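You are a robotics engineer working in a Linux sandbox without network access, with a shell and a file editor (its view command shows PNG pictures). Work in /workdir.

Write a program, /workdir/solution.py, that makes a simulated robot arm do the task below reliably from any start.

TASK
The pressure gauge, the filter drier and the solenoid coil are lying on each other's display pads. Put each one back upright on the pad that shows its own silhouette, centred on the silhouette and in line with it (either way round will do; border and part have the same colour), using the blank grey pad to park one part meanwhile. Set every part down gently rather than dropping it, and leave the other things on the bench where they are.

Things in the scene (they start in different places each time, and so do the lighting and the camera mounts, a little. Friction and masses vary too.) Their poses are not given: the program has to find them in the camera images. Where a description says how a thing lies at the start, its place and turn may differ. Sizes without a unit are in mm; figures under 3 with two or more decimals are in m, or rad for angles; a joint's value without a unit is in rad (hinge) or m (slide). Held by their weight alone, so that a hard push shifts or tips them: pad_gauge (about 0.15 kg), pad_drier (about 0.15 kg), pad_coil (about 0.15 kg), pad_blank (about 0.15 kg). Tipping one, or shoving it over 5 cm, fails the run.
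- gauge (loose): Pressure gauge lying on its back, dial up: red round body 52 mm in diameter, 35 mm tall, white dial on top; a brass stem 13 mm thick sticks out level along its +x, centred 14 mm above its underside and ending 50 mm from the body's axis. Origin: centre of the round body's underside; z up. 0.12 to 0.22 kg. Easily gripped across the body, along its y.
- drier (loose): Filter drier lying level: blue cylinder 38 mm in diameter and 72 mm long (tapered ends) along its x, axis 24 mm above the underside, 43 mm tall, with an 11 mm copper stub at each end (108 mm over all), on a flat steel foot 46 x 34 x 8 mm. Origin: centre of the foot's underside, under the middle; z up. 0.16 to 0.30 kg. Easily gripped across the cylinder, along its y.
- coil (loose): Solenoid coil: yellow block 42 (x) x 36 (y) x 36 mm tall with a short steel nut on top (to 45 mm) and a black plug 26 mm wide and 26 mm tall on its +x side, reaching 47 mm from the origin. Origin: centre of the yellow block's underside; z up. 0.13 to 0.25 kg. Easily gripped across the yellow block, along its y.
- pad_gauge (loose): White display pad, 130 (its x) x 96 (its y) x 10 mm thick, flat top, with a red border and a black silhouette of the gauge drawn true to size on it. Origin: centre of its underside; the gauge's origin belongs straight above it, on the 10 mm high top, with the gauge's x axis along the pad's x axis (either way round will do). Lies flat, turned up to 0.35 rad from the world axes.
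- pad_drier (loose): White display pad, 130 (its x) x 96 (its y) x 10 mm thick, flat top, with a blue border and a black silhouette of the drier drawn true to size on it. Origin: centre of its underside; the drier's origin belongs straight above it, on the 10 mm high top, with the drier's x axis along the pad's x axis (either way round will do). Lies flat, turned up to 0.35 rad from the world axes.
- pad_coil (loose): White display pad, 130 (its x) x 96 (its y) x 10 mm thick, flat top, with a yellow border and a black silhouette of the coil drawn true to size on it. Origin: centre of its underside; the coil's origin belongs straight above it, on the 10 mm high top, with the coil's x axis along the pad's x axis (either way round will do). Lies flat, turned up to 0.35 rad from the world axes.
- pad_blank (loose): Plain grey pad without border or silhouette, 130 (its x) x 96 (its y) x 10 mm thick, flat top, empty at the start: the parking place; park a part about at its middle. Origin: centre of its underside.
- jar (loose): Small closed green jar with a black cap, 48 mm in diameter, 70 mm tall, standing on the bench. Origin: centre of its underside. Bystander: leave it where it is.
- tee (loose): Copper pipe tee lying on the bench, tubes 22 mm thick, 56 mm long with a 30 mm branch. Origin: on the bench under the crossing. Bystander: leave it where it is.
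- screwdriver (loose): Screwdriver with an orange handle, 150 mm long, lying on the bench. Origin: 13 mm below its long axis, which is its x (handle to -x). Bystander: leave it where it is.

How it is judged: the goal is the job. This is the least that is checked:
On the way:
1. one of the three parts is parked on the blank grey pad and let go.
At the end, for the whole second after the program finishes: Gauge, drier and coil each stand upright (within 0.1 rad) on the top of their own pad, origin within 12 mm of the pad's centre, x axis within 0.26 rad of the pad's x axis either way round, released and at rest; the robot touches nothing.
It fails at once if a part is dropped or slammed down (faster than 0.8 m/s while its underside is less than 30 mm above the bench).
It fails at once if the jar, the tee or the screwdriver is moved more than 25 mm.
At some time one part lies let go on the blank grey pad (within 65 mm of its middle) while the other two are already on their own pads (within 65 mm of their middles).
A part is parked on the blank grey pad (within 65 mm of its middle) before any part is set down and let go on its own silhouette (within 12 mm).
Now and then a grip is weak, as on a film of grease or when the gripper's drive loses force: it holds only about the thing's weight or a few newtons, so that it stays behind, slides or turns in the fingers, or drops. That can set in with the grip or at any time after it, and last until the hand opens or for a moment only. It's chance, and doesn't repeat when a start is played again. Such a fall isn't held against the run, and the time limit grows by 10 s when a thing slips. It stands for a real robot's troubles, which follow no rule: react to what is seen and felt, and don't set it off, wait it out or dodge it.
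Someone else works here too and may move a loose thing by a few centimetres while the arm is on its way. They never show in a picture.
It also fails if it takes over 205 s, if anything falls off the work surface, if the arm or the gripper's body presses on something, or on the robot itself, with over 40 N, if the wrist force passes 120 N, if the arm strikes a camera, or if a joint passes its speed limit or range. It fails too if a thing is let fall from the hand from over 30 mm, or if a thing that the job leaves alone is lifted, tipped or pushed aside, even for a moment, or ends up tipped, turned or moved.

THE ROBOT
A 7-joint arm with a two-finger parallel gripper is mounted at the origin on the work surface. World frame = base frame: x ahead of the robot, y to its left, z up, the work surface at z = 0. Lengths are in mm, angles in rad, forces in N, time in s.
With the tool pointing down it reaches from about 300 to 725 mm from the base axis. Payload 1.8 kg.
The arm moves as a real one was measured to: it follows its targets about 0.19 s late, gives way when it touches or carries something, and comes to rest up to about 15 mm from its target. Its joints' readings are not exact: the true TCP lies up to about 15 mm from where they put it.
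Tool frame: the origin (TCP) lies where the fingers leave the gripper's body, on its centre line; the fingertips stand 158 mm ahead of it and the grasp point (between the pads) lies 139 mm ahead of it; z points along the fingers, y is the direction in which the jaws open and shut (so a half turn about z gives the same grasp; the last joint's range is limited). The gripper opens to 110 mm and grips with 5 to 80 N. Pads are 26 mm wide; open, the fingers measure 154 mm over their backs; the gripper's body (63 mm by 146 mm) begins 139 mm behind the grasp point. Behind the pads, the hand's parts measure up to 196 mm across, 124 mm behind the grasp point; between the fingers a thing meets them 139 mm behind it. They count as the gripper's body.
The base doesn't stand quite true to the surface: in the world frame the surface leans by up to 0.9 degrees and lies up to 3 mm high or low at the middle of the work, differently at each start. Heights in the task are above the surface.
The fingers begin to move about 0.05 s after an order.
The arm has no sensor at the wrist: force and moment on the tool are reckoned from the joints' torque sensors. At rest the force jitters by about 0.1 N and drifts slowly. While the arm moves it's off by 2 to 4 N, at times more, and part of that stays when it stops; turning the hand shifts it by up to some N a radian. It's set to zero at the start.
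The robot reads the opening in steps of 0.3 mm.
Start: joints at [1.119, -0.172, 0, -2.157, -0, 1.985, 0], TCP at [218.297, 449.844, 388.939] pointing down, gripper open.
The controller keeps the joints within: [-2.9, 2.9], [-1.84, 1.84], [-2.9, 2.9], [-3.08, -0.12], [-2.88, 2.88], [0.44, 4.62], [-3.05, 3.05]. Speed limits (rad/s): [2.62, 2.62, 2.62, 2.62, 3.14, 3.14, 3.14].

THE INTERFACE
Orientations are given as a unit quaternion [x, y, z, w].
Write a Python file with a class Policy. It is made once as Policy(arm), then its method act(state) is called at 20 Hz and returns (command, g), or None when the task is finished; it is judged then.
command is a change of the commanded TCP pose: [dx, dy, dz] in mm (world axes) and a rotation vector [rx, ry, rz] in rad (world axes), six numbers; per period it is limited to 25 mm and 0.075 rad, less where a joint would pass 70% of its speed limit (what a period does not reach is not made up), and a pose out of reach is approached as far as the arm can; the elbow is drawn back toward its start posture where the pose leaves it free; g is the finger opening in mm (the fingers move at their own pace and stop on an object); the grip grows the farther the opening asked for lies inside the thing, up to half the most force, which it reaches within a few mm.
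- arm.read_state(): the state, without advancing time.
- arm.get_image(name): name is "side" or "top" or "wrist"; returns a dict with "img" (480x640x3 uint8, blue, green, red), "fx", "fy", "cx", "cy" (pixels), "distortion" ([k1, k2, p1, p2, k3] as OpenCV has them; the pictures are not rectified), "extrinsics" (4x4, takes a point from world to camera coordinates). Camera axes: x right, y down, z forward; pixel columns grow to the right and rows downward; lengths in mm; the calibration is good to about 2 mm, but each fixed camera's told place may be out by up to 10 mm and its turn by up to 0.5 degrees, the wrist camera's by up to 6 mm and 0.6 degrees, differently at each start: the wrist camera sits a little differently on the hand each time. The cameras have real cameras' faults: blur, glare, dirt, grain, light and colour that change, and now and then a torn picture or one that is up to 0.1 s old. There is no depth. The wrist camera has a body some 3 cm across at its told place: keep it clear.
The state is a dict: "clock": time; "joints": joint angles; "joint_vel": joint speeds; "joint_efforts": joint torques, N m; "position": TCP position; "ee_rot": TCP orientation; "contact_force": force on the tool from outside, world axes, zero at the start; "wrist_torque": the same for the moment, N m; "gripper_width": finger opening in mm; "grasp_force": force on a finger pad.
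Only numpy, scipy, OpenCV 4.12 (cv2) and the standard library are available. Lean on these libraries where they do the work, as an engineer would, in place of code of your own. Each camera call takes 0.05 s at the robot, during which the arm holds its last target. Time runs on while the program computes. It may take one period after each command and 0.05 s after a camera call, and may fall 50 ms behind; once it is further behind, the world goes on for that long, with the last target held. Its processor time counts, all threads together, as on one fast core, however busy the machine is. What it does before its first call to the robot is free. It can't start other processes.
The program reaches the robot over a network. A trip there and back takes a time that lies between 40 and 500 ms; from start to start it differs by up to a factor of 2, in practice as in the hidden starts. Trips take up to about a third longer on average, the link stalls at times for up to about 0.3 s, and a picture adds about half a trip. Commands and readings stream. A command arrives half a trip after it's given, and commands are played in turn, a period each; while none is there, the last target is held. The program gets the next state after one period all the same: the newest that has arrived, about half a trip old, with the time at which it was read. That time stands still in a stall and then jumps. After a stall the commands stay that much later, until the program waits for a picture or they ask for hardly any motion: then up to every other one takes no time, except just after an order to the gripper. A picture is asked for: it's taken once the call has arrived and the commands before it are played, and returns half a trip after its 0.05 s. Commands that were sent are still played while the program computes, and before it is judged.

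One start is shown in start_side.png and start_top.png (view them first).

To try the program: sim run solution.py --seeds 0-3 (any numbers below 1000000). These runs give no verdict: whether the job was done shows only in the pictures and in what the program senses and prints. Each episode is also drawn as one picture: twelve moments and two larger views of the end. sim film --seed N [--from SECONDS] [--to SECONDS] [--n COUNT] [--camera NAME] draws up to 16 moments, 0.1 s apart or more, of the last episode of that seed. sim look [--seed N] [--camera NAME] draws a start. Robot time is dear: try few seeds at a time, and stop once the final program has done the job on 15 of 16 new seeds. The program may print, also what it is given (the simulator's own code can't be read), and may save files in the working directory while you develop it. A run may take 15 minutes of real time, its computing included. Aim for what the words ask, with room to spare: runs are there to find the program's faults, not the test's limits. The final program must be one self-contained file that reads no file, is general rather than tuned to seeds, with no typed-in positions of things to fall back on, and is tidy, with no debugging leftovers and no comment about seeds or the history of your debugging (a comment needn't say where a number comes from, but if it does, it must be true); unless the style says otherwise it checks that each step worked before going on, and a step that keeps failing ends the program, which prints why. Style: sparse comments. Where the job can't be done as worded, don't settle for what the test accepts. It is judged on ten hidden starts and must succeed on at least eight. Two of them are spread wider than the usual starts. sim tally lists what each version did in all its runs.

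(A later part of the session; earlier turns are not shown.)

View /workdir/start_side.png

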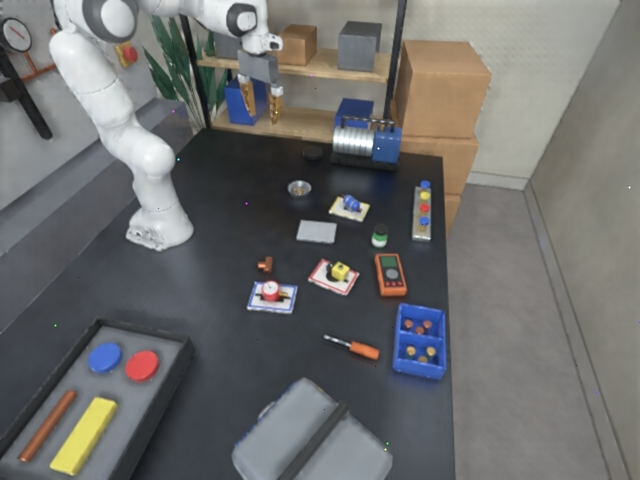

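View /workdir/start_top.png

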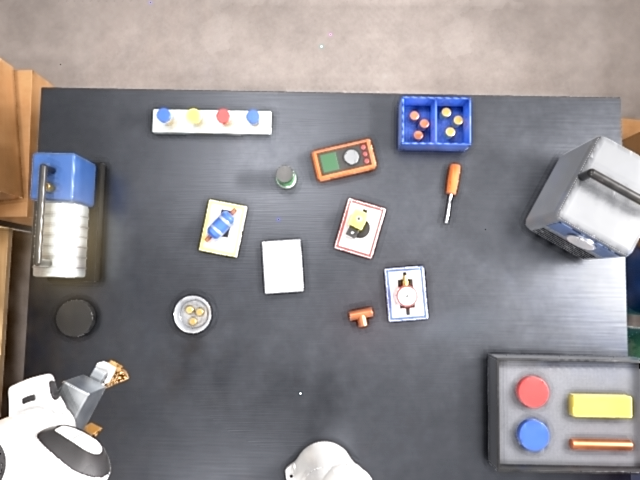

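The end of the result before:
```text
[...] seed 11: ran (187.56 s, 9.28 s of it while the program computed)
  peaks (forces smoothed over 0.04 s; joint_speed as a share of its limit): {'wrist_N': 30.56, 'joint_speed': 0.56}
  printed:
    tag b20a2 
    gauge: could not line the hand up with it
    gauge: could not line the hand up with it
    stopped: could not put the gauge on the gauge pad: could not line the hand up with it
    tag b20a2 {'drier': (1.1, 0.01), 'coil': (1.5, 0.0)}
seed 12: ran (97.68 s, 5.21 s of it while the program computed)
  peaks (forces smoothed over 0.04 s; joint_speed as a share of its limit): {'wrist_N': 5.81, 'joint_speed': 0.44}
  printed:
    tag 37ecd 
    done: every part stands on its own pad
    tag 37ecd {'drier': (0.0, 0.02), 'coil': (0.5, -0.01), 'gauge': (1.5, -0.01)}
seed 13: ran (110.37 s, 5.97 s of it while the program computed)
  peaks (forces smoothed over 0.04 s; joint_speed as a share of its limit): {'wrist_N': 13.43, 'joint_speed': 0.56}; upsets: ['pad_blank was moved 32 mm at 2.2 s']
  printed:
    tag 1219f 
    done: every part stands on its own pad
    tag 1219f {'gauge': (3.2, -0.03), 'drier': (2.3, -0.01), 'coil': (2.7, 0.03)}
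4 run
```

```bash
cd /workdir; grep -B12 -A25 FAIL d/r_e98d7.txt | cut -c1-150; echo; awk '$1>22 && $1<110' d/r_b20a2.txt | cut -c1-150
```

```bash
cd /workdir; awk '$1>14 && $1<75' d/r_e3854.txt | cut -c1-150; grep -h -B1 -A3 "F \[.* [0-9][0-9]\.[0-9]*\] w\|F \[.* [5-9]\.[0-9]*\] w" d/r_1219f.txt
```

```text
 11.80 locate ['drier']
 13.49   look 6 [ 532.87 -275.33   98.9    -0.21    0.01   -0.  ] err [-5.61  2.34 -2.02 -0.01] F [ 0.22 -3.29  1.34] w 109.9 0.0
 13.49     fit_pad [ 547.13 -272.22   12.48   -0.15    0.      0.  ]
 13.49     fit_part drier [ 537.89 -277.28   12.48   -0.2     0.      0.  ] q=0.78
 13.49 pick ['drier']
 15.06   look 7 [ 540.21 -276.77   66.45   -0.2     0.01    0.  ] err [ 2.32  0.51 -1.03 -0.  ] F [-1.17 -4.02 -0.2 ] w 62.0 0.0
 15.06     fit_pad [ 547.27 -271.49   12.48   -0.15    0.      0.  ]
 15.06     fit_part drier [ 538.53 -276.74   12.48   -0.2     0.      0.  ] q=0.74
 17.23   look 8 [ 541.71 -275.81   20.45   -0.2    -0.      0.01] err [ 3.18  0.93  0.97 -0.  ] F [-0.76 -2.95  0.14] w 62.0 0.0
 18.30   look 9 [ 541.79 -275.89   20.22   -0.2    -0.      0.01] err [3.26 0.85 0.74 0.  ] F [-1.01 -2.54  1.45] w 35.4 12.9
 18.30     fit_held drier inhand [-3.37 -0.   -7.72  0.    0.    0.  ] q=0.67
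 18.30 put ['drier', 'blank']
 19.47 FAIL put it slipped out of the fingers
 19.77 locate ['drier']
 21.16   look 10 [ 544.94 -273.33   99.36   -0.2    -0.01    0.01] err [ 0.04  4.01 -1.57 -0.01] F [-1.12 -1.74  1.21] w 109.9 0.0
 21.16     fit_pad [ 547.33 -272.25   12.28   -0.16    0.      0.  ]
 21.16     fit_part drier [ 538.26 -276.91   12.28   -0.18    0.      0.  ] q=0.76
 21.16 pick ['drier']
 22.77   look 11 [ 536.02 -275.73   66.6    -0.19    0.03    0.  ] err [-2.24  1.18 -0.68 -0.01] F [-0.06 -1.97  1.46] w 62.0 0.0
 22.77     fit_pad [ 547.35 -271.55   12.28   -0.15    0.      0.  ]
 22.77     fit_part drier [ 538.78 -276.17   12.28   -0.19    0.      0.  ] q=0.75
 24.77   look 12 [ 538.72 -277.65   19.93   -0.19    0.01   -0.  ] err [-0.06 -1.48  0.65  0.  ] F [-1.38 -2.04  0.39] w 62.0 0.0
 25.87   look 13 [ 538.89 -277.78   19.94   -0.19    0.01   -0.  ] err [ 0.11 -1.61  0.66  0.  ] F [-0.9  -1.99  0.08] w 33.5 39.9
 25.87     fit_held drier inhand [-0.91  0.   -7.66  0.    0.    0.  ] q=0.68
 25.87 put ['drier', 'blank']
 30.63   look 14 [588.98 383.91  98.35   0.05   0.     0.  ] err [-3.05 -3.53 -8.4   0.01] F [-2.19 -0.38 -2.09] w 33.5 39.9
 30.63     fit_held drier inhand [-1.03  0.   -7.66  0.    0.   -0.  ] q=0.80
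 30.63     fit_pad [591.24 387.75  18.68   0.03   0.     0.  ]
 32.47   look 15 [589.52 382.48  47.52   0.04   0.01  -0.02] err [-2.75 -5.31 -0.82  0.  ] F [-1.33 -2.04 -2.05] w 33.5 39.9
 32.47     fit_held drier inhand [-0.88  0.   -7.66  0.    0.    0.  ] q=0.80
 32.47     fit_pad [590.49 388.26  18.68   0.04   0.     0.  ]
 33.94   look 16 [593.67 389.23  36.76   0.03   0.    -0.01] err [ 2.3   0.93  2.42 -0.01] F [ 0.21 -2.59 -0.92] w 33.5 39.9
 33.94     fit_held drier inhand [-0.91  0.   -7.66  0.    0.    0.  ] q=0.80
 33.94     fit_pad [590.31 388.44  18.68   0.04   0.     0.  ]
 35.76   look 17 [594.1  390.33  28.97   0.02  -0.    -0.  ] err [ 2.88  1.85  8.63 -0.02] F [-1.35 -4.8   3.41] w 33.5 39.9
 36.08 locate ['drier']
 38.19   look 18 [596.14 387.02 105.58   0.02  -0.01  -0.  ] err [ 2.93 -3.28 -1.2  -0.  ] F [ 0.37 -1.26 -1.37] w 109.9 0.0
 38.19     fit_pad [591.21 387.58  18.59   0.04   0.     0.  ]

 24.60   look 13 [511.59 301.28  94.33   0.19  -0.     0.01] err [-3.84 -0.61 -5.51  0.  ] F [-2.55  1.18 -0.77] w 49.0 40.0
 24.60     fit_held gauge inhand [-3.92 -0.   -3.98  0.    0.   -0.  ] q=0.90
 24.60     fit_pad [512.04 301.62  11.78   0.19   0.     0.  ]
 26.56   look 14 [511.34 299.31  37.36   0.2    0.02  -0.01] err [-4.54 -3.05 -0.39  0.  ] F [-2.67 -0.47  0.1 ] w 49.0 40.0
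 26.56     fit_held gauge inhand [-3.74 -0.   -3.98  0.01  0.    0.  ] q=0.91
 26.56     fit_pad [511.41 302.69  11.78   0.19   0.     0.  ]
 28.09   look 15 [518.37 302.5   25.91   0.2    0.    -0.01] err [ 3.29 -0.9   2.15  0.01] F [-1.68 -0.76 -0.34] w 49.0 40.0
 28.09     fit_held gauge inhand [-3.74 -0.   -3.98  0.01  0.   -0.  ] q=0.96
 28.09     fit_pad [510.54 303.1   11.78   0.19   0.     0.  ]
 29.95   look 16 [519.57 302.18  17.64   0.19  -0.01  -0.01] err [ 5.35 -1.6   7.88  0.01] F [-3.52 -2.08  6.86] w 49.0 40.0
 30.31 locate ['gauge']
 32.47   look 17 [521.05 298.63  98.4    0.18  -0.01  -0.01] err [ 5.11 -2.79 -1.45 -0.01] F [0.04 0.5  0.85] w 109.9 0.0
 32.47     fit_pad [512.18 301.48  10.95   0.19   0.     0.  ]
 32.47     fit_part gauge [516.86 299.81  10.95   0.19   0.     0.  ] q=0.98
 32.47 PLACED ('gauge', 'blank') [ 4.27 -2.53  0.    0.    0.    0.  ]
 32.47 transfer ['drier', 'drier']
 32.47 locate ['drier']
 35.21   look 18 [481.13 -37.91  98.8   -0.3    0.02  -0.01] err [ 0.44 -0.92 -3.41 -0.01] F [-1.23  2.04  0.28] w 109.9 0.0
 35.21     fit_pad [470.89 -46.22  13.57   0.     0.     0.  ]
 35.21     fit_part drier [479.84 -36.49  13.57   2.86   0.     0.  ] q=0.78
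 35.21 pick ['drier']
 36.88   look 19 [476.05 -38.01  71.33  -0.28  -0.01  -0.01] err [-3.79 -1.52  2.76  0.  ] F [-2.01  1.64  0.62] w 62.0 0.0
 36.88     fit_pad [470.7  -45.17  13.57  -0.     0.     0.  ]
 36.88     fit_part drier [479.74 -35.34  13.57  -0.28   0.     0.  ] q=0.78
 38.97   look 20 [477.38 -36.22  21.75  -0.28  -0.    -0.  ] err [-2.36 -0.88  1.18  0.  ] F [-2.48  1.96  1.76] w 62.0 0.0
 40.19   look 21 [477.58 -35.7   21.74  -0.28  -0.    -0.  ] err [-2.16 -0.36  1.17  0.  ] F [-3.05  1.66  3.82] w 34.8 40.0
 40.19     fit_held drier inhand [ 1.34  0.   -8.17  0.    0.   -0.  ] q=0.74
 40.19 put ['drier', 'drier']
 43.14   look 22 [ 556.31 -226.52   96.66   -0.27   -0.     -0.02] err [-4.66 -2.64 -8.39 -0.01] F [-1.61  0.24 -2.17] w 34.8 40.0
 43.14     fit_held drier inhand [ 1.34  0.   -8.17  0.    0.    0.  ] q=0.64
 43.14     fit_pad [ 562.57 -225.05   16.7    -0.27    0.      0.  ]
 44.99   look 23 [ 556.36 -222.14   46.92   -0.27    0.03    0.  ] err [-4.92  2.56  0.05 -0.  ] F [-2.09  0.68 -2.28] w 34.8 40.0
 44.99     fit_held drier inhand [ 1.34  0.   -8.17  0.    0.   -0.  ] q=0.72
 44.99     fit_pad [ 562.48 -223.96   16.7    -0.27    0.      0.  ]
 46.59   look 24 [ 563.89 -222.99   35.75   -0.27    0.01    0.01] err [ 2.7   0.62  2.88 -0.  ] F [-1.34  0.3  -1.95] w 34.8 40.0
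 46.59     fit_held drier inhand [ 1.42  0.   -8.17  0.    0.   -0.  ] q=0.54
 46.59     fit_pad [ 562.51 -223.6    16.7    -0.27    0.      0.  ]
 48.04   look 25 [ 563.34 -221.69   31.53   -0.27    0.      0.01] err [ 2.21  1.53  0.65 -0.  ] F [-1.2   0.6  -1.94] w 34.8 40.0
 48.04     fit_held drier inhand [ 1.47  0.   -8.17  0.    0.   -0.  ] q=0.56
 48.04     fit_pad [ 562.52 -223.43   16.7    -0.27    0.      0.  ]
 49.41   look 26 [ 562.68 -220.9    29.35   -0.27   -0.      0.01] err [ 1.58  2.14 -0.53 -0.  ] F [-1.27  0.93 -1.49] w 34.8 40.0
 49.41     fit_held drier inhand [ 1.47  0.   -8.17  0.    0.   -0.  ] q=0.59
 49.41     fit_pad [ 562.46 -223.37   16.7    -0.27    0.      0.  ]
 51.00   look 27 [ 561.34 -221.79   24.14   -0.26   -0.      0.  ] err [0.3  1.19 5.27 0.01] F [-1.56  1.89  1.16] w 34.8 40.0
 52.28   look 28 [ 561.79 -222.07   24.05   -0.26   -0.01    0.  ] err [ 0.75  0.91 10.17  0.01] F [-2.41  2.19  2.95] w 34.8 40.0
 52.63 locate ['drier']
 54.74   look 29 [ 566.46 -220.2   103.52   -0.25   -0.01    0.01] err [ 3.19  2.22 -1.55  0.01] F [-1.22  1.17  0.12] w 109.9 0.0
 54.74     fit_pad [ 562.58 -225.5    17.44   -0.27    0.      0.  ]
 54.74     fit_part drier [ 563.44 -224.82   17.44    2.88    0.      0.  ] q=0.63
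 54.74 PLACED ('drier', 'drier') [ 0.65  0.89  0.   -3.13  0.    0.  ]
 54.74 transfer ['coil', 'coil']
 54.74 locate ['coil']
 57.49   look 30 [530.43 121.44  98.45  -1.41   0.02  -0.02] err [-2.62  2.21 -3.23  0.01] F [-1.33  3.29  1.06] w 109.9 0.0
 57.49     fit_pad [553.99 102.53  14.34  -0.34   0.     0.  ]
 57.49     fit_part coil [532.31 120.45  14.34  -1.43   0.     0.  ] q=0.98
 57.49 pick ['coil']
 59.13   look 31 [531.49 113.13  73.13  -1.43  -0.     0.  ] err [-1.66 -1.38  1.78 -0.  ] F [-0.22  1.69  1.98] w 60.1 0.0
 59.13     fit_pad [553.65 103.14  14.34  -0.34   0.     0.  ]
 59.13     fit_part coil [531.67 121.19  14.34  -1.44   0.     0.  ] q=0.97
 61.29   look 32 [531.62 114.35  22.61  -1.44  -0.     0.  ] err [-0.85 -0.89  1.26 -0.  ] F [-0.68  3.2   1.66] w 60.1 0.0
 62.45   look 33 [531.91 114.15  22.6   -1.44  -0.     0.  ] err [-0.57 -1.09  1.26 -0.  ] F [-1.62  3.27  4.34] w 34.0 39.8
 62.45     fit_held coil inhand [-7.36  0.   -8.23 -0.    0.   -0.  ] q=0.97
 62.45 put ['coil', 'coil']
 66.17   look 34 [477.42 -48.04  96.16  -0.02   0.03  -0.01] err [-0.64 -2.85 -6.08 -0.01] F [-0.95  0.32  0.09] w 34.0 39.8
 66.17     fit_held coil inhand [-7.45  0.   -8.23 -0.    0.    0.  ] q=0.97
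 66.17     fit_pad [471.15 -46.51  13.57  -0.     0.     0.  ]
 68.12   look 35 [474.39 -46.45  46.16   0.    -0.    -0.  ] err [-4.21  0.07  2.36  0.01] F [-1.98  0.63  0.71] w 34.0 39.8
 68.12     fit_held coil inhand [-16.42   0.     7.28  -0.     0.33  -0.  ] q=0.94
 68.12     fit_pad [470.53 -44.76  13.57   0.     0.     0.  ]
 69.89   look 36 [500.65 -40.33  30.84   0.    -0.34   0.02] err [12.22  4.42 10.77  0.  ] F [-0.94  0.71  5.17] w 33.7 40.0
 69.89     fit_held coil inhand [-3.78  0.    0.18 -0.    0.    0.  ] q=0.89
 69.89     fit_pad [551.06 100.94  13.57  -0.33   0.     0.  ]
 73.24   look 37 [552.35  93.18  23.2   -0.31  -0.01  -0.  ] err [-2.29 -6.54  3.79  0.02] F [-2.98 -0.39  4.5 ] w 33.7 40.0
 73.24     fit_held coil inhand [-4.14  0.    0.18 -0.    0.    0.  ] q=0.97
 73.24     fit_pad [559.21 110.11  13.57  -0.38   0.     0.  ]
 74.83   look 38 [563.81 109.97  23.17  -0.38  -0.01   0.  ] err [0.75 1.39 4.76 0.  ] F [-4.12 -1.81  5.9 ] w 33.7 40.0
 74.83     fit_held coil inhand [-4.14  0.    0.18 -0.    0.    0.  ] q=0.96
 74.83     fit_pad [559.17 110.08  13.57  -0.38   0.     0.  ]
 76.63   look 39 [563.55 110.1   22.71  -0.38  -0.01   0.  ] err [ 0.53  1.56 15.3  -0.  ] F [-5.97 -1.54 14.32] w 33.7 40.0
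 76.99 locate ['coil']
 79.29   look 40 [564.98 109.75 102.64  -0.38  -0.    -0.  ] err [ 5.28 -1.88  0.49 -0.  ] F [-1.5   0.94  0.6 ] w 109.9 0.0
 79.29     fit_pad [563.51 108.09  14.02  -0.38   0.     0.  ]
 79.29     fit_part coil [559.99 111.32  14.02  -0.37   0.     0.  ] q=0.97
 79.29 PLACED ('coil', 'coil') [0.31 1.46 0.45 0.   0.   0.  ]
 79.29 transfer ['gauge', 'gauge']
 79.29 locate ['gauge']
 81.55   look 41 [513.24 301.58  99.54   0.17   0.01   0.02] err [-3.62  1.77 -0.34 -0.02] F [-2.98  0.55  2.03] w 109.9 0.0
 81.55     fit_pad [512.32 301.27  11.17   0.19   0.     0.  ]
 81.55     fit_part gauge [516.75 299.68  11.17   0.19   0.     0.  ] q=0.96
 81.55 pick ['gauge']
 83.31   look 42 [514.86 297.42  57.21   0.19   0.03  -0.01] err [-2.88 -2.46 -0.96  0.  ] F [-2.39  0.65  2.1 ] w 75.9 0.0
 83.31     fit_pad [511.98 302.06  11.17   0.19   0.     0.  ]
 83.31     fit_part gauge [516.2  300.26  11.17   0.2    0.     0.  ] q=0.95
 85.28   look 43 [518.66 299.6   19.37   0.2    0.01  -0.01] err [ 1.48 -0.86  1.2   0.  ] F [-1.9   1.01  1.81] w 75.9 0.0
 86.42   look 44 [519.17 299.22  19.3    0.2    0.01  -0.01] err [ 1.99 -1.25  1.13  0.  ] F [-2.69  1.43  4.13] w 49.0 40.0
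 86.42     fit_held gauge inhand [-3.51  0.   -8.13  0.    0.    0.  ] q=0.97
 86.42 put ['gauge', 'gauge']
 89.38   look 45 [571.33 102.22  95.93  -0.37   0.02  -0.02] err [ 4.56 -4.54 -6.36  0.02] F [-1.07  0.04 -0.52] w 49.0 40.0
 89.38     fit_held gauge inhand [-3.51  0.   -8.13  0.    0.   -0.  ] q=0.84
 89.38     fit_pad [563.53 108.13  14.02  -0.38   0.     0.  ]
 91.34   look 46 [563.98 107.75  61.99  -0.39   0.     0.  ] err [-2.8   0.94 17.84 -0.  ] F [-4.25 -0.02  8.97] w 49.0 40.0
 91.34     fit_held gauge inhand [-3.61  0.   -8.13 -0.    0.   -0.  ] q=0.70
 91.34     fit_pad [562.83 109.01  14.02  -0.38   0.     0.  ]
 92.97   look 47 [567.9  109.8   61.57  -0.39  -0.01   0.02] err [ 1.72  2.12 31.43 -0.01] F [-7.52 -0.93 23.95] w 49.0 40.0
 92.97     fit_held gauge inhand [-3.75  0.   -8.13 -0.01  0.    0.  ] q=0.67
 92.97     fit_pad [562.46 108.93  14.02  -0.38   0.     0.  ]
 94.39   look 48 [567.84 109.8   61.45  -0.39  -0.01   0.02] err [ 1.88  2.21 33.31 -0.02] F [-7.19 -1.43 25.9 ] w 49.0 40.0
 94.39     fit_held gauge inhand [-3.8   0.   -8.13 -0.01  0.    0.  ] q=0.68
 94.39     fit_pad [562.37 108.92  14.02  -0.38   0.     0.  ]
 95.74   look 49 [567.77 110.08  61.43  -0.37  -0.01   0.01] err [ 1.85  2.53 34.29 -0.  ] F [-5.32 -0.56 26.25] w 49.0 40.0
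 95.74     fit_held gauge inhand [-3.8   0.   -8.13 -0.01  0.    0.  ] q=0.67
 95.74     fit_pad [562.28 108.94  14.02  -0.38   0.     0.  ]
 97.42   look 50 [568.06 110.    61.1   -0.37  -0.01   0.01] err [ 2.24  2.43 44.96 -0.  ] F [-6.84 -0.67 32.43] w 49.0 40.0
 97.77 locate ['gauge']
 99.97   look 51 [568.69 112.33 102.85  -0.37   0.01   0.01] err [4.05 0.92 0.63 0.01] F [-0.98 -0.47  0.81] w 109.9 0.0
 99.97     fit_pad [565.73 108.76  14.04  -0.4    0.     0.  ]
 99.97     fit_part gauge [653.44  67.79  14.04  -0.79   0.     0.  ] q=0.80
 99.97     fit_part gauge [654.18  66.72   5.96  -0.81   0.     0.  ] q=0.97
102.04   look 52 [653.2   62.62 102.3   -0.79  -0.    -0.  ] err [-0.98 -4.1  -1.67  0.02] F [-1.65  1.11  0.21] w 109.9 0.0
102.04     fit_part gauge [654.16  65.66   5.98  -0.81   0.     0.  ] q=0.81
102.04 pick ['gauge']
103.70   look 53 [654.89  67.01  69.92  -0.81   0.01  -0.01] err [ 0.03  2.08 16.94  0.  ] F [-3.39  2.11  8.98] w 75.9 3.8
103.70     fit_part gauge [654.08  66.25   5.99  -0.79   0.     0.  ] q=0.83
105.13   look 54 [659.95  68.97  68.02  -0.81   0.     0.01] err [ 5.18  3.43 15.03 -0.02] F [-4.68  1.91 14.39] w 75.9 6.4
105.13     fit_part gauge [653.88  66.21   5.98  -0.8    0.     0.  ] q=0.84
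106.51   look 55 [659.71  68.92  67.69  -0.81   0.     0.01] err [ 5.14  3.43 14.71 -0.01] F [-4.02  2.21 15.44] w 75.9 6.9
106.51     fit_part gauge [653.84  66.27   5.98  -0.81   0.     0.  ] q=0.84
107.88   look 56 [659.16  68.84  67.53  -0.81   0.     0.01] err [ 4.63  3.3  14.56 -0.  ] F [-1.85  2.63 14.9 ] w 75.9 6.7
107.88     fit_part gauge [653.57  66.28   5.98  -0.8    0.     0.  ] q=0.84
107.88 FAIL pick could not line the hand up with it
108.22 locate ['gauge']
```

```text
 15.62   look 7 [ 438.56 -369.45   70.53    0.53    0.      0.  ] err [ 1.76 -0.96 -2.34  0.02] F [-0.71 -0.97 -0.1 ] w 60.1 0.0
 15.62     fit_pad [ 436.86 -358.57   15.86    0.19    0.      0.  ]
 15.62     fit_part coil [ 432.08 -370.44   15.86    0.53    0.      0.  ] q=0.93
 17.68   look 8 [ 438.15 -368.59   23.18    0.53    0.     -0.  ] err [ 0.89 -1.18  0.32  0.  ] F [-1.19 -2.31 -0.25] w 60.1 0.0
 18.77   look 9 [ 438.35 -368.79   23.03    0.54    0.     -0.  ] err [ 1.1  -1.38  0.16  0.01] F [-1.88 -1.3   2.73] w 34.0 39.9
 18.77     fit_held coil inhand [-6.11  0.   -7.17 -0.    0.   -0.  ] q=0.98
 18.77 put ['coil', 'blank']
 23.01   look 10 [410.8  148.14  94.96   0.2    0.02   0.  ] err [-8.98 -3.92 -3.79  0.01] F [-1.86 -3.01 -2.94] w 34.0 39.9
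 23.01     fit_held coil inhand [-6.08 -0.   -7.17 -0.    0.   -0.  ] q=0.99
 23.01     fit_pad [413.28 150.85  10.29   0.19   0.     0.  ]
 24.95   look 11 [421.78 155.05  39.05   0.19   0.01   0.01] err [ 2.53  3.04 -0.41 -0.  ] F [-1.34 -2.2  -1.73] w 34.0 39.9
 24.95     fit_held coil inhand [-6.08 -0.   -7.17 -0.    0.   -0.  ] q=0.98
 24.95     fit_pad [411.94 152.35  10.29   0.18   0.     0.  ]
 27.39   look 12 [422.62 155.08  19.85   0.18  -0.01   0.  ] err [ 4.7   1.62  8.38 -0.  ] F [-4.12 -1.89  2.54] w 34.0 40.0
 27.74 locate ['coil']
 29.81   look 13 [422.69 150.56  97.53   0.18  -0.01  -0.02] err [ 6.01 -3.42 -1.19 -0.  ] F [-0.88 -1.94 -1.82] w 109.9 0.0
 29.81     fit_pad [413.63 151.46  11.     0.19   0.     0.  ]
 29.81     fit_part coil [417.51 153.06  11.     0.18   0.     0.  ] q=0.96
 29.81 PLACED ('coil', 'blank') [ 4.12  0.82  0.   -0.01  0.    0.  ]
 29.81 transfer ['gauge', 'gauge']
 29.81 locate ['gauge']
 32.73   look 14 [ 625.89 -157.85   99.79   -1.21   -0.02   -0.  ] err [-3.1  -3.04 -2.96  0.02] F [-5.41 -1.12 -1.67] w 109.9 0.0
 32.73     fit_pad [ 627.92 -157.77   14.14    0.28    0.      0.  ]
 32.73     fit_part gauge [ 629.35 -155.46   14.14   -1.2     0.      0.  ] q=0.98
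 32.73 pick ['gauge']
 34.42   look 15 [ 623.76 -153.98   60.71   -1.21    0.01   -0.02] err [-5.95  2.41 -0.43 -0.01] F [-6.15 -1.54 -2.19] w 75.9 0.0
 34.42     fit_pad [ 627.42 -157.03   14.14    0.29    0.      0.  ]
 34.42     fit_part gauge [ 628.71 -154.69   14.14   -1.19    0.      0.  ] q=0.97
 36.35   look 16 [ 632.44 -152.08   22.25   -1.21    0.02   -0.  ] err [ 3.37  3.54  1.11 -0.02] F [-5.98 -0.9  -0.7 ] w 75.9 0.0
 37.62   look 17 [ 633.22 -154.95   20.09   -1.2     0.01    0.  ] err [ 4.14  0.67 -1.06 -0.01] F [-5.53  0.45 -0.07] w 75.9 0.0
 38.83   look 18 [ 631.21 -156.24   18.29   -1.19   -0.     -0.  ] err [ 2.13 -0.62 -2.86 -0.  ] F [-4.59 -0.13 -0.99] w 75.9 0.0
 39.93   look 19 [ 631.18 -156.27   18.55   -1.19   -0.      0.  ] err [ 2.11 -0.65 -2.59  0.  ] F [-4.49 -0.24 -1.26] w 49.0 40.0
 39.93     fit_held gauge inhand [-2.81  0.   -4.41 -0.01  0.    0.  ] q=0.81
 39.93 put ['gauge', 'gauge']
 43.44   look 20 [ 440.44 -357.75   95.69    0.17    0.01    0.02] err [ 0.82  0.27 -8.49 -0.02] F [-0.09 -1.83 -4.03] w 49.0 40.0
 43.44     fit_held gauge inhand [-3.89  0.   -4.41 -0.02  0.    0.  ] q=0.54
 43.44     fit_pad [ 437.04 -359.09   15.86    0.19    0.      0.  ]
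 45.30   look 21 [ 438.36 -353.48   44.76    0.21   -0.     -0.  ] err [-2.5   4.81  2.48  0.  ] F [-1.17 -1.28 -2.46] w 49.0 40.0
 45.30     fit_held gauge inhand [-27.53   0.    -7.46  -0.06   0.64  -0.04] q=0.66
 45.30     fit_pad [ 437.11 -357.58   15.86    0.19    0.      0.  ]
 47.42   look 22 [ 451.6  -359.29   39.36    0.24   -0.56   -0.  ] err [-3.52 -6.01 -7.38  0.01] F [-2.12 -2.65 -2.82] w 49.0 40.0
 47.42     fit_held gauge inhand [ -6.42   0.   -10.82  -0.01  -0.03   0.  ] q=0.47
 47.42     fit_pad None
 49.02   look 23 [ 444.09 -361.12   57.46    0.24   -0.57   -0.01] err [ 3.97 -7.84 -4.29  0.  ] F [-2.31 -2.75 -3.2 ] w 49.0 40.0
 49.02     fit_held gauge inhand [ -6.42   0.   -10.82  -0.01  -0.03   0.  ] q=0.45
 49.02     fit_pad None
 50.54   look 24 [ 429.94 -361.61   73.1     0.24   -0.58   -0.02] err [ 4.83 -8.33 -3.65  0.01] F [-2.61 -2.69 -2.75] w 49.0 40.0
 50.54     fit_held gauge inhand [ -6.29   0.   -10.82  -0.01  -0.03   0.  ] q=0.67
 50.54     fit_pad [ 431.66 -357.16   15.86    0.18    0.      0.  ]
 52.52   look 25 [ 434.16 -346.72   36.84    0.21   -0.01    0.  ] err [-4.    9.16  4.36  0.02] F [-1.5  -1.66 -3.42] w 49.0 40.0
 52.52     fit_held gauge inhand [ -5.9    0.   -10.82  -0.01  -0.03   0.  ] q=0.48
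 52.52     fit_pad [ 437.08 -357.38   15.86    0.19    0.      0.  ]
 53.97   look 26 [ 443.35 -355.9    32.48    0.2     0.03    0.  ] err [0.15 0.23 0.99 0.  ] F [-1.82 -1.71 -3.54] w 49.0 40.0
 53.97     fit_held gauge inhand [ -5.9    0.   -10.82  -0.01  -0.03   0.  ] q=0.55
 53.97     fit_pad [ 437.34 -357.09   15.86    0.18    0.      0.  ]
 55.58   look 27 [ 438.82 -353.35   22.2     0.2     0.04    0.01] err [-4.65  2.53  1.71  0.  ] F [-1.   -2.78 -3.01] w 49.0 40.0
 56.78   look 28 [ 438.96 -353.85   21.59    0.2     0.05    0.01] err [-4.51  2.02  6.1  -0.  ] F [-1.52 -2.62 -0.97] w 49.0 40.0
 57.97   look 29 [ 438.91 -353.83   21.47    0.2     0.05    0.01] err [-4.56  2.04 10.98  0.  ] F [-1.78 -2.31  1.58] w 49.0 40.0
 58.33 locate ['gauge']
 60.55   look 30 [ 431.78 -357.95  101.01    0.17    0.02    0.01] err [-0.82 -3.01 -3.11 -0.01] F [-1.25 -2.05 -1.38] w 109.9 0.0
 60.55     fit_pad [ 437.17 -359.07   15.91    0.19    0.      0.  ]
 60.55     fit_part gauge [ 434.68 -355.69   15.91    0.17    0.      0.  ] q=0.57
 60.55 PLACED ('gauge', 'gauge') [-1.82  3.78  0.   -0.01  0.    0.  ]
 60.55 transfer ['drier', 'drier']
 60.55 locate ['drier']
 64.83   look 31 [618.34 318.87  96.97  -0.06  -0.01   0.01] err [-2.37 -2.52 -0.75  0.01] F [-2.99 -2.37 -1.2 ] w 109.9 0.0
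 64.83     fit_pad [611.72 318.44   9.18  -0.31   0.     0.  ]
 64.83     fit_part drier [620.29 322.13   9.18   3.06   0.     0.  ] q=0.72
 64.83 pick ['drier']
 66.56   look 32 [616.58 317.36  64.4   -0.08   0.01  -0.02] err [-3.71 -4.78  0.22  0.  ] F [-2.84 -2.84 -1.31] w 62.0 0.0
 66.56     fit_pad [610.99 318.92   9.18  -0.31   0.     0.  ]
 66.56     fit_part drier [619.04 322.54   9.18  -0.08   0.     0.  ] q=0.76
 68.59   look 33 [621.15 323.34  16.94  -0.09   0.01  -0.01] err [ 2.11  0.8   0.76 -0.01] F [-2.03 -1.82 -1.1 ] w 62.0 0.0
 69.67   look 34 [621.2  323.29  16.69  -0.1    0.01  -0.01] err [ 2.16  0.74  0.51 -0.02] F [-2.77 -2.47  1.15] w 35.1 39.3
 69.67     fit_held drier inhand [-3.23 -0.   -7.53  0.    0.    0.  ] q=0.76
 69.67 put ['drier', 'drier']
 73.71   look 35 [ 622.76 -158.03   98.05    0.28    0.01   -0.01] err [-7.76 -1.92 -4.72 -0.01] F [-2.65 -3.3  -3.83] w 35.1 39.1
 73.71     fit_held drier inhand [-4.1  -0.   -7.53 -0.    0.   -0.  ] q=0.73
 73.71     fit_pad [ 627.96 -157.57   14.14    0.28    0.      0.  ]
 22.09     fit_pad [539.26 252.64  13.46  -0.07   0.     0.  ]
 24.02   look 13 [554.52 250.44  24.02  -0.07  -0.01  -0.01] err [ 4.96 -1.5   8.38  0.  ] F [1.85 2.03 5.47] w 33.5 40.0
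 24.37 locate ['coil']
 26.28   look 14 [550.93 249.39  98.24  -0.08  -0.01  -0.01] err [ 6.65 -1.62 -3.44 -0.01] F [4.44 3.91 1.29] w 109.9 0.0
 26.28     fit_pad [540.88 251.55  13.1   -0.07   0.     0.  ]
--
 89.14   look 48 [564.28 375.73  14.99  -0.06   0.01  -0.01] err [1.13 3.14 4.57 0.01] F [2.5  2.07 3.1 ] w 60.1 1.7
 90.28   look 49 [567.25 377.22  14.1   -0.06   0.     0.  ] err [4.11 4.64 3.68 0.  ] F [1.83 1.89 5.14] w 60.1 2.7
 91.34   look 50 [566.85 376.88  13.48  -0.06  -0.01   0.01] err [3.71 4.3  3.06 0.  ] F [2.74 2.94 6.33] w 60.1 3.3
 92.23   look 51 [567.14 377.58  13.56  -0.06  -0.01   0.01] err [4.   4.99 3.14 0.  ] F [2.82 3.36 6.2 ] w 33.5 40.0
 92.23     fit_held coil inhand [-11.26  -0.    -9.99  -0.     0.     0.  ] q=1.00
 92.23 put ['coil', 'coil']
--
 99.82     fit_pad [554.5  449.04  14.45  -0.06   0.     0.  ]
101.19   look 57 [566.51 450.18  27.48  -0.06  -0.01   0.  ] err [ 2.96  1.69  9.04 -0.  ] F [2.82 2.89 5.22] w 33.5 40.0
101.53 locate ['coil']
103.39   look 58 [563.56 451.32  98.94  -0.06  -0.01   0.  ] err [ 6.05  0.54 -2.35  0.  ] F [3.44 2.5  0.64] w 109.9 0.0
103.39     fit_pad [556.47 448.17  14.59  -0.06   0.     0.  ]
```

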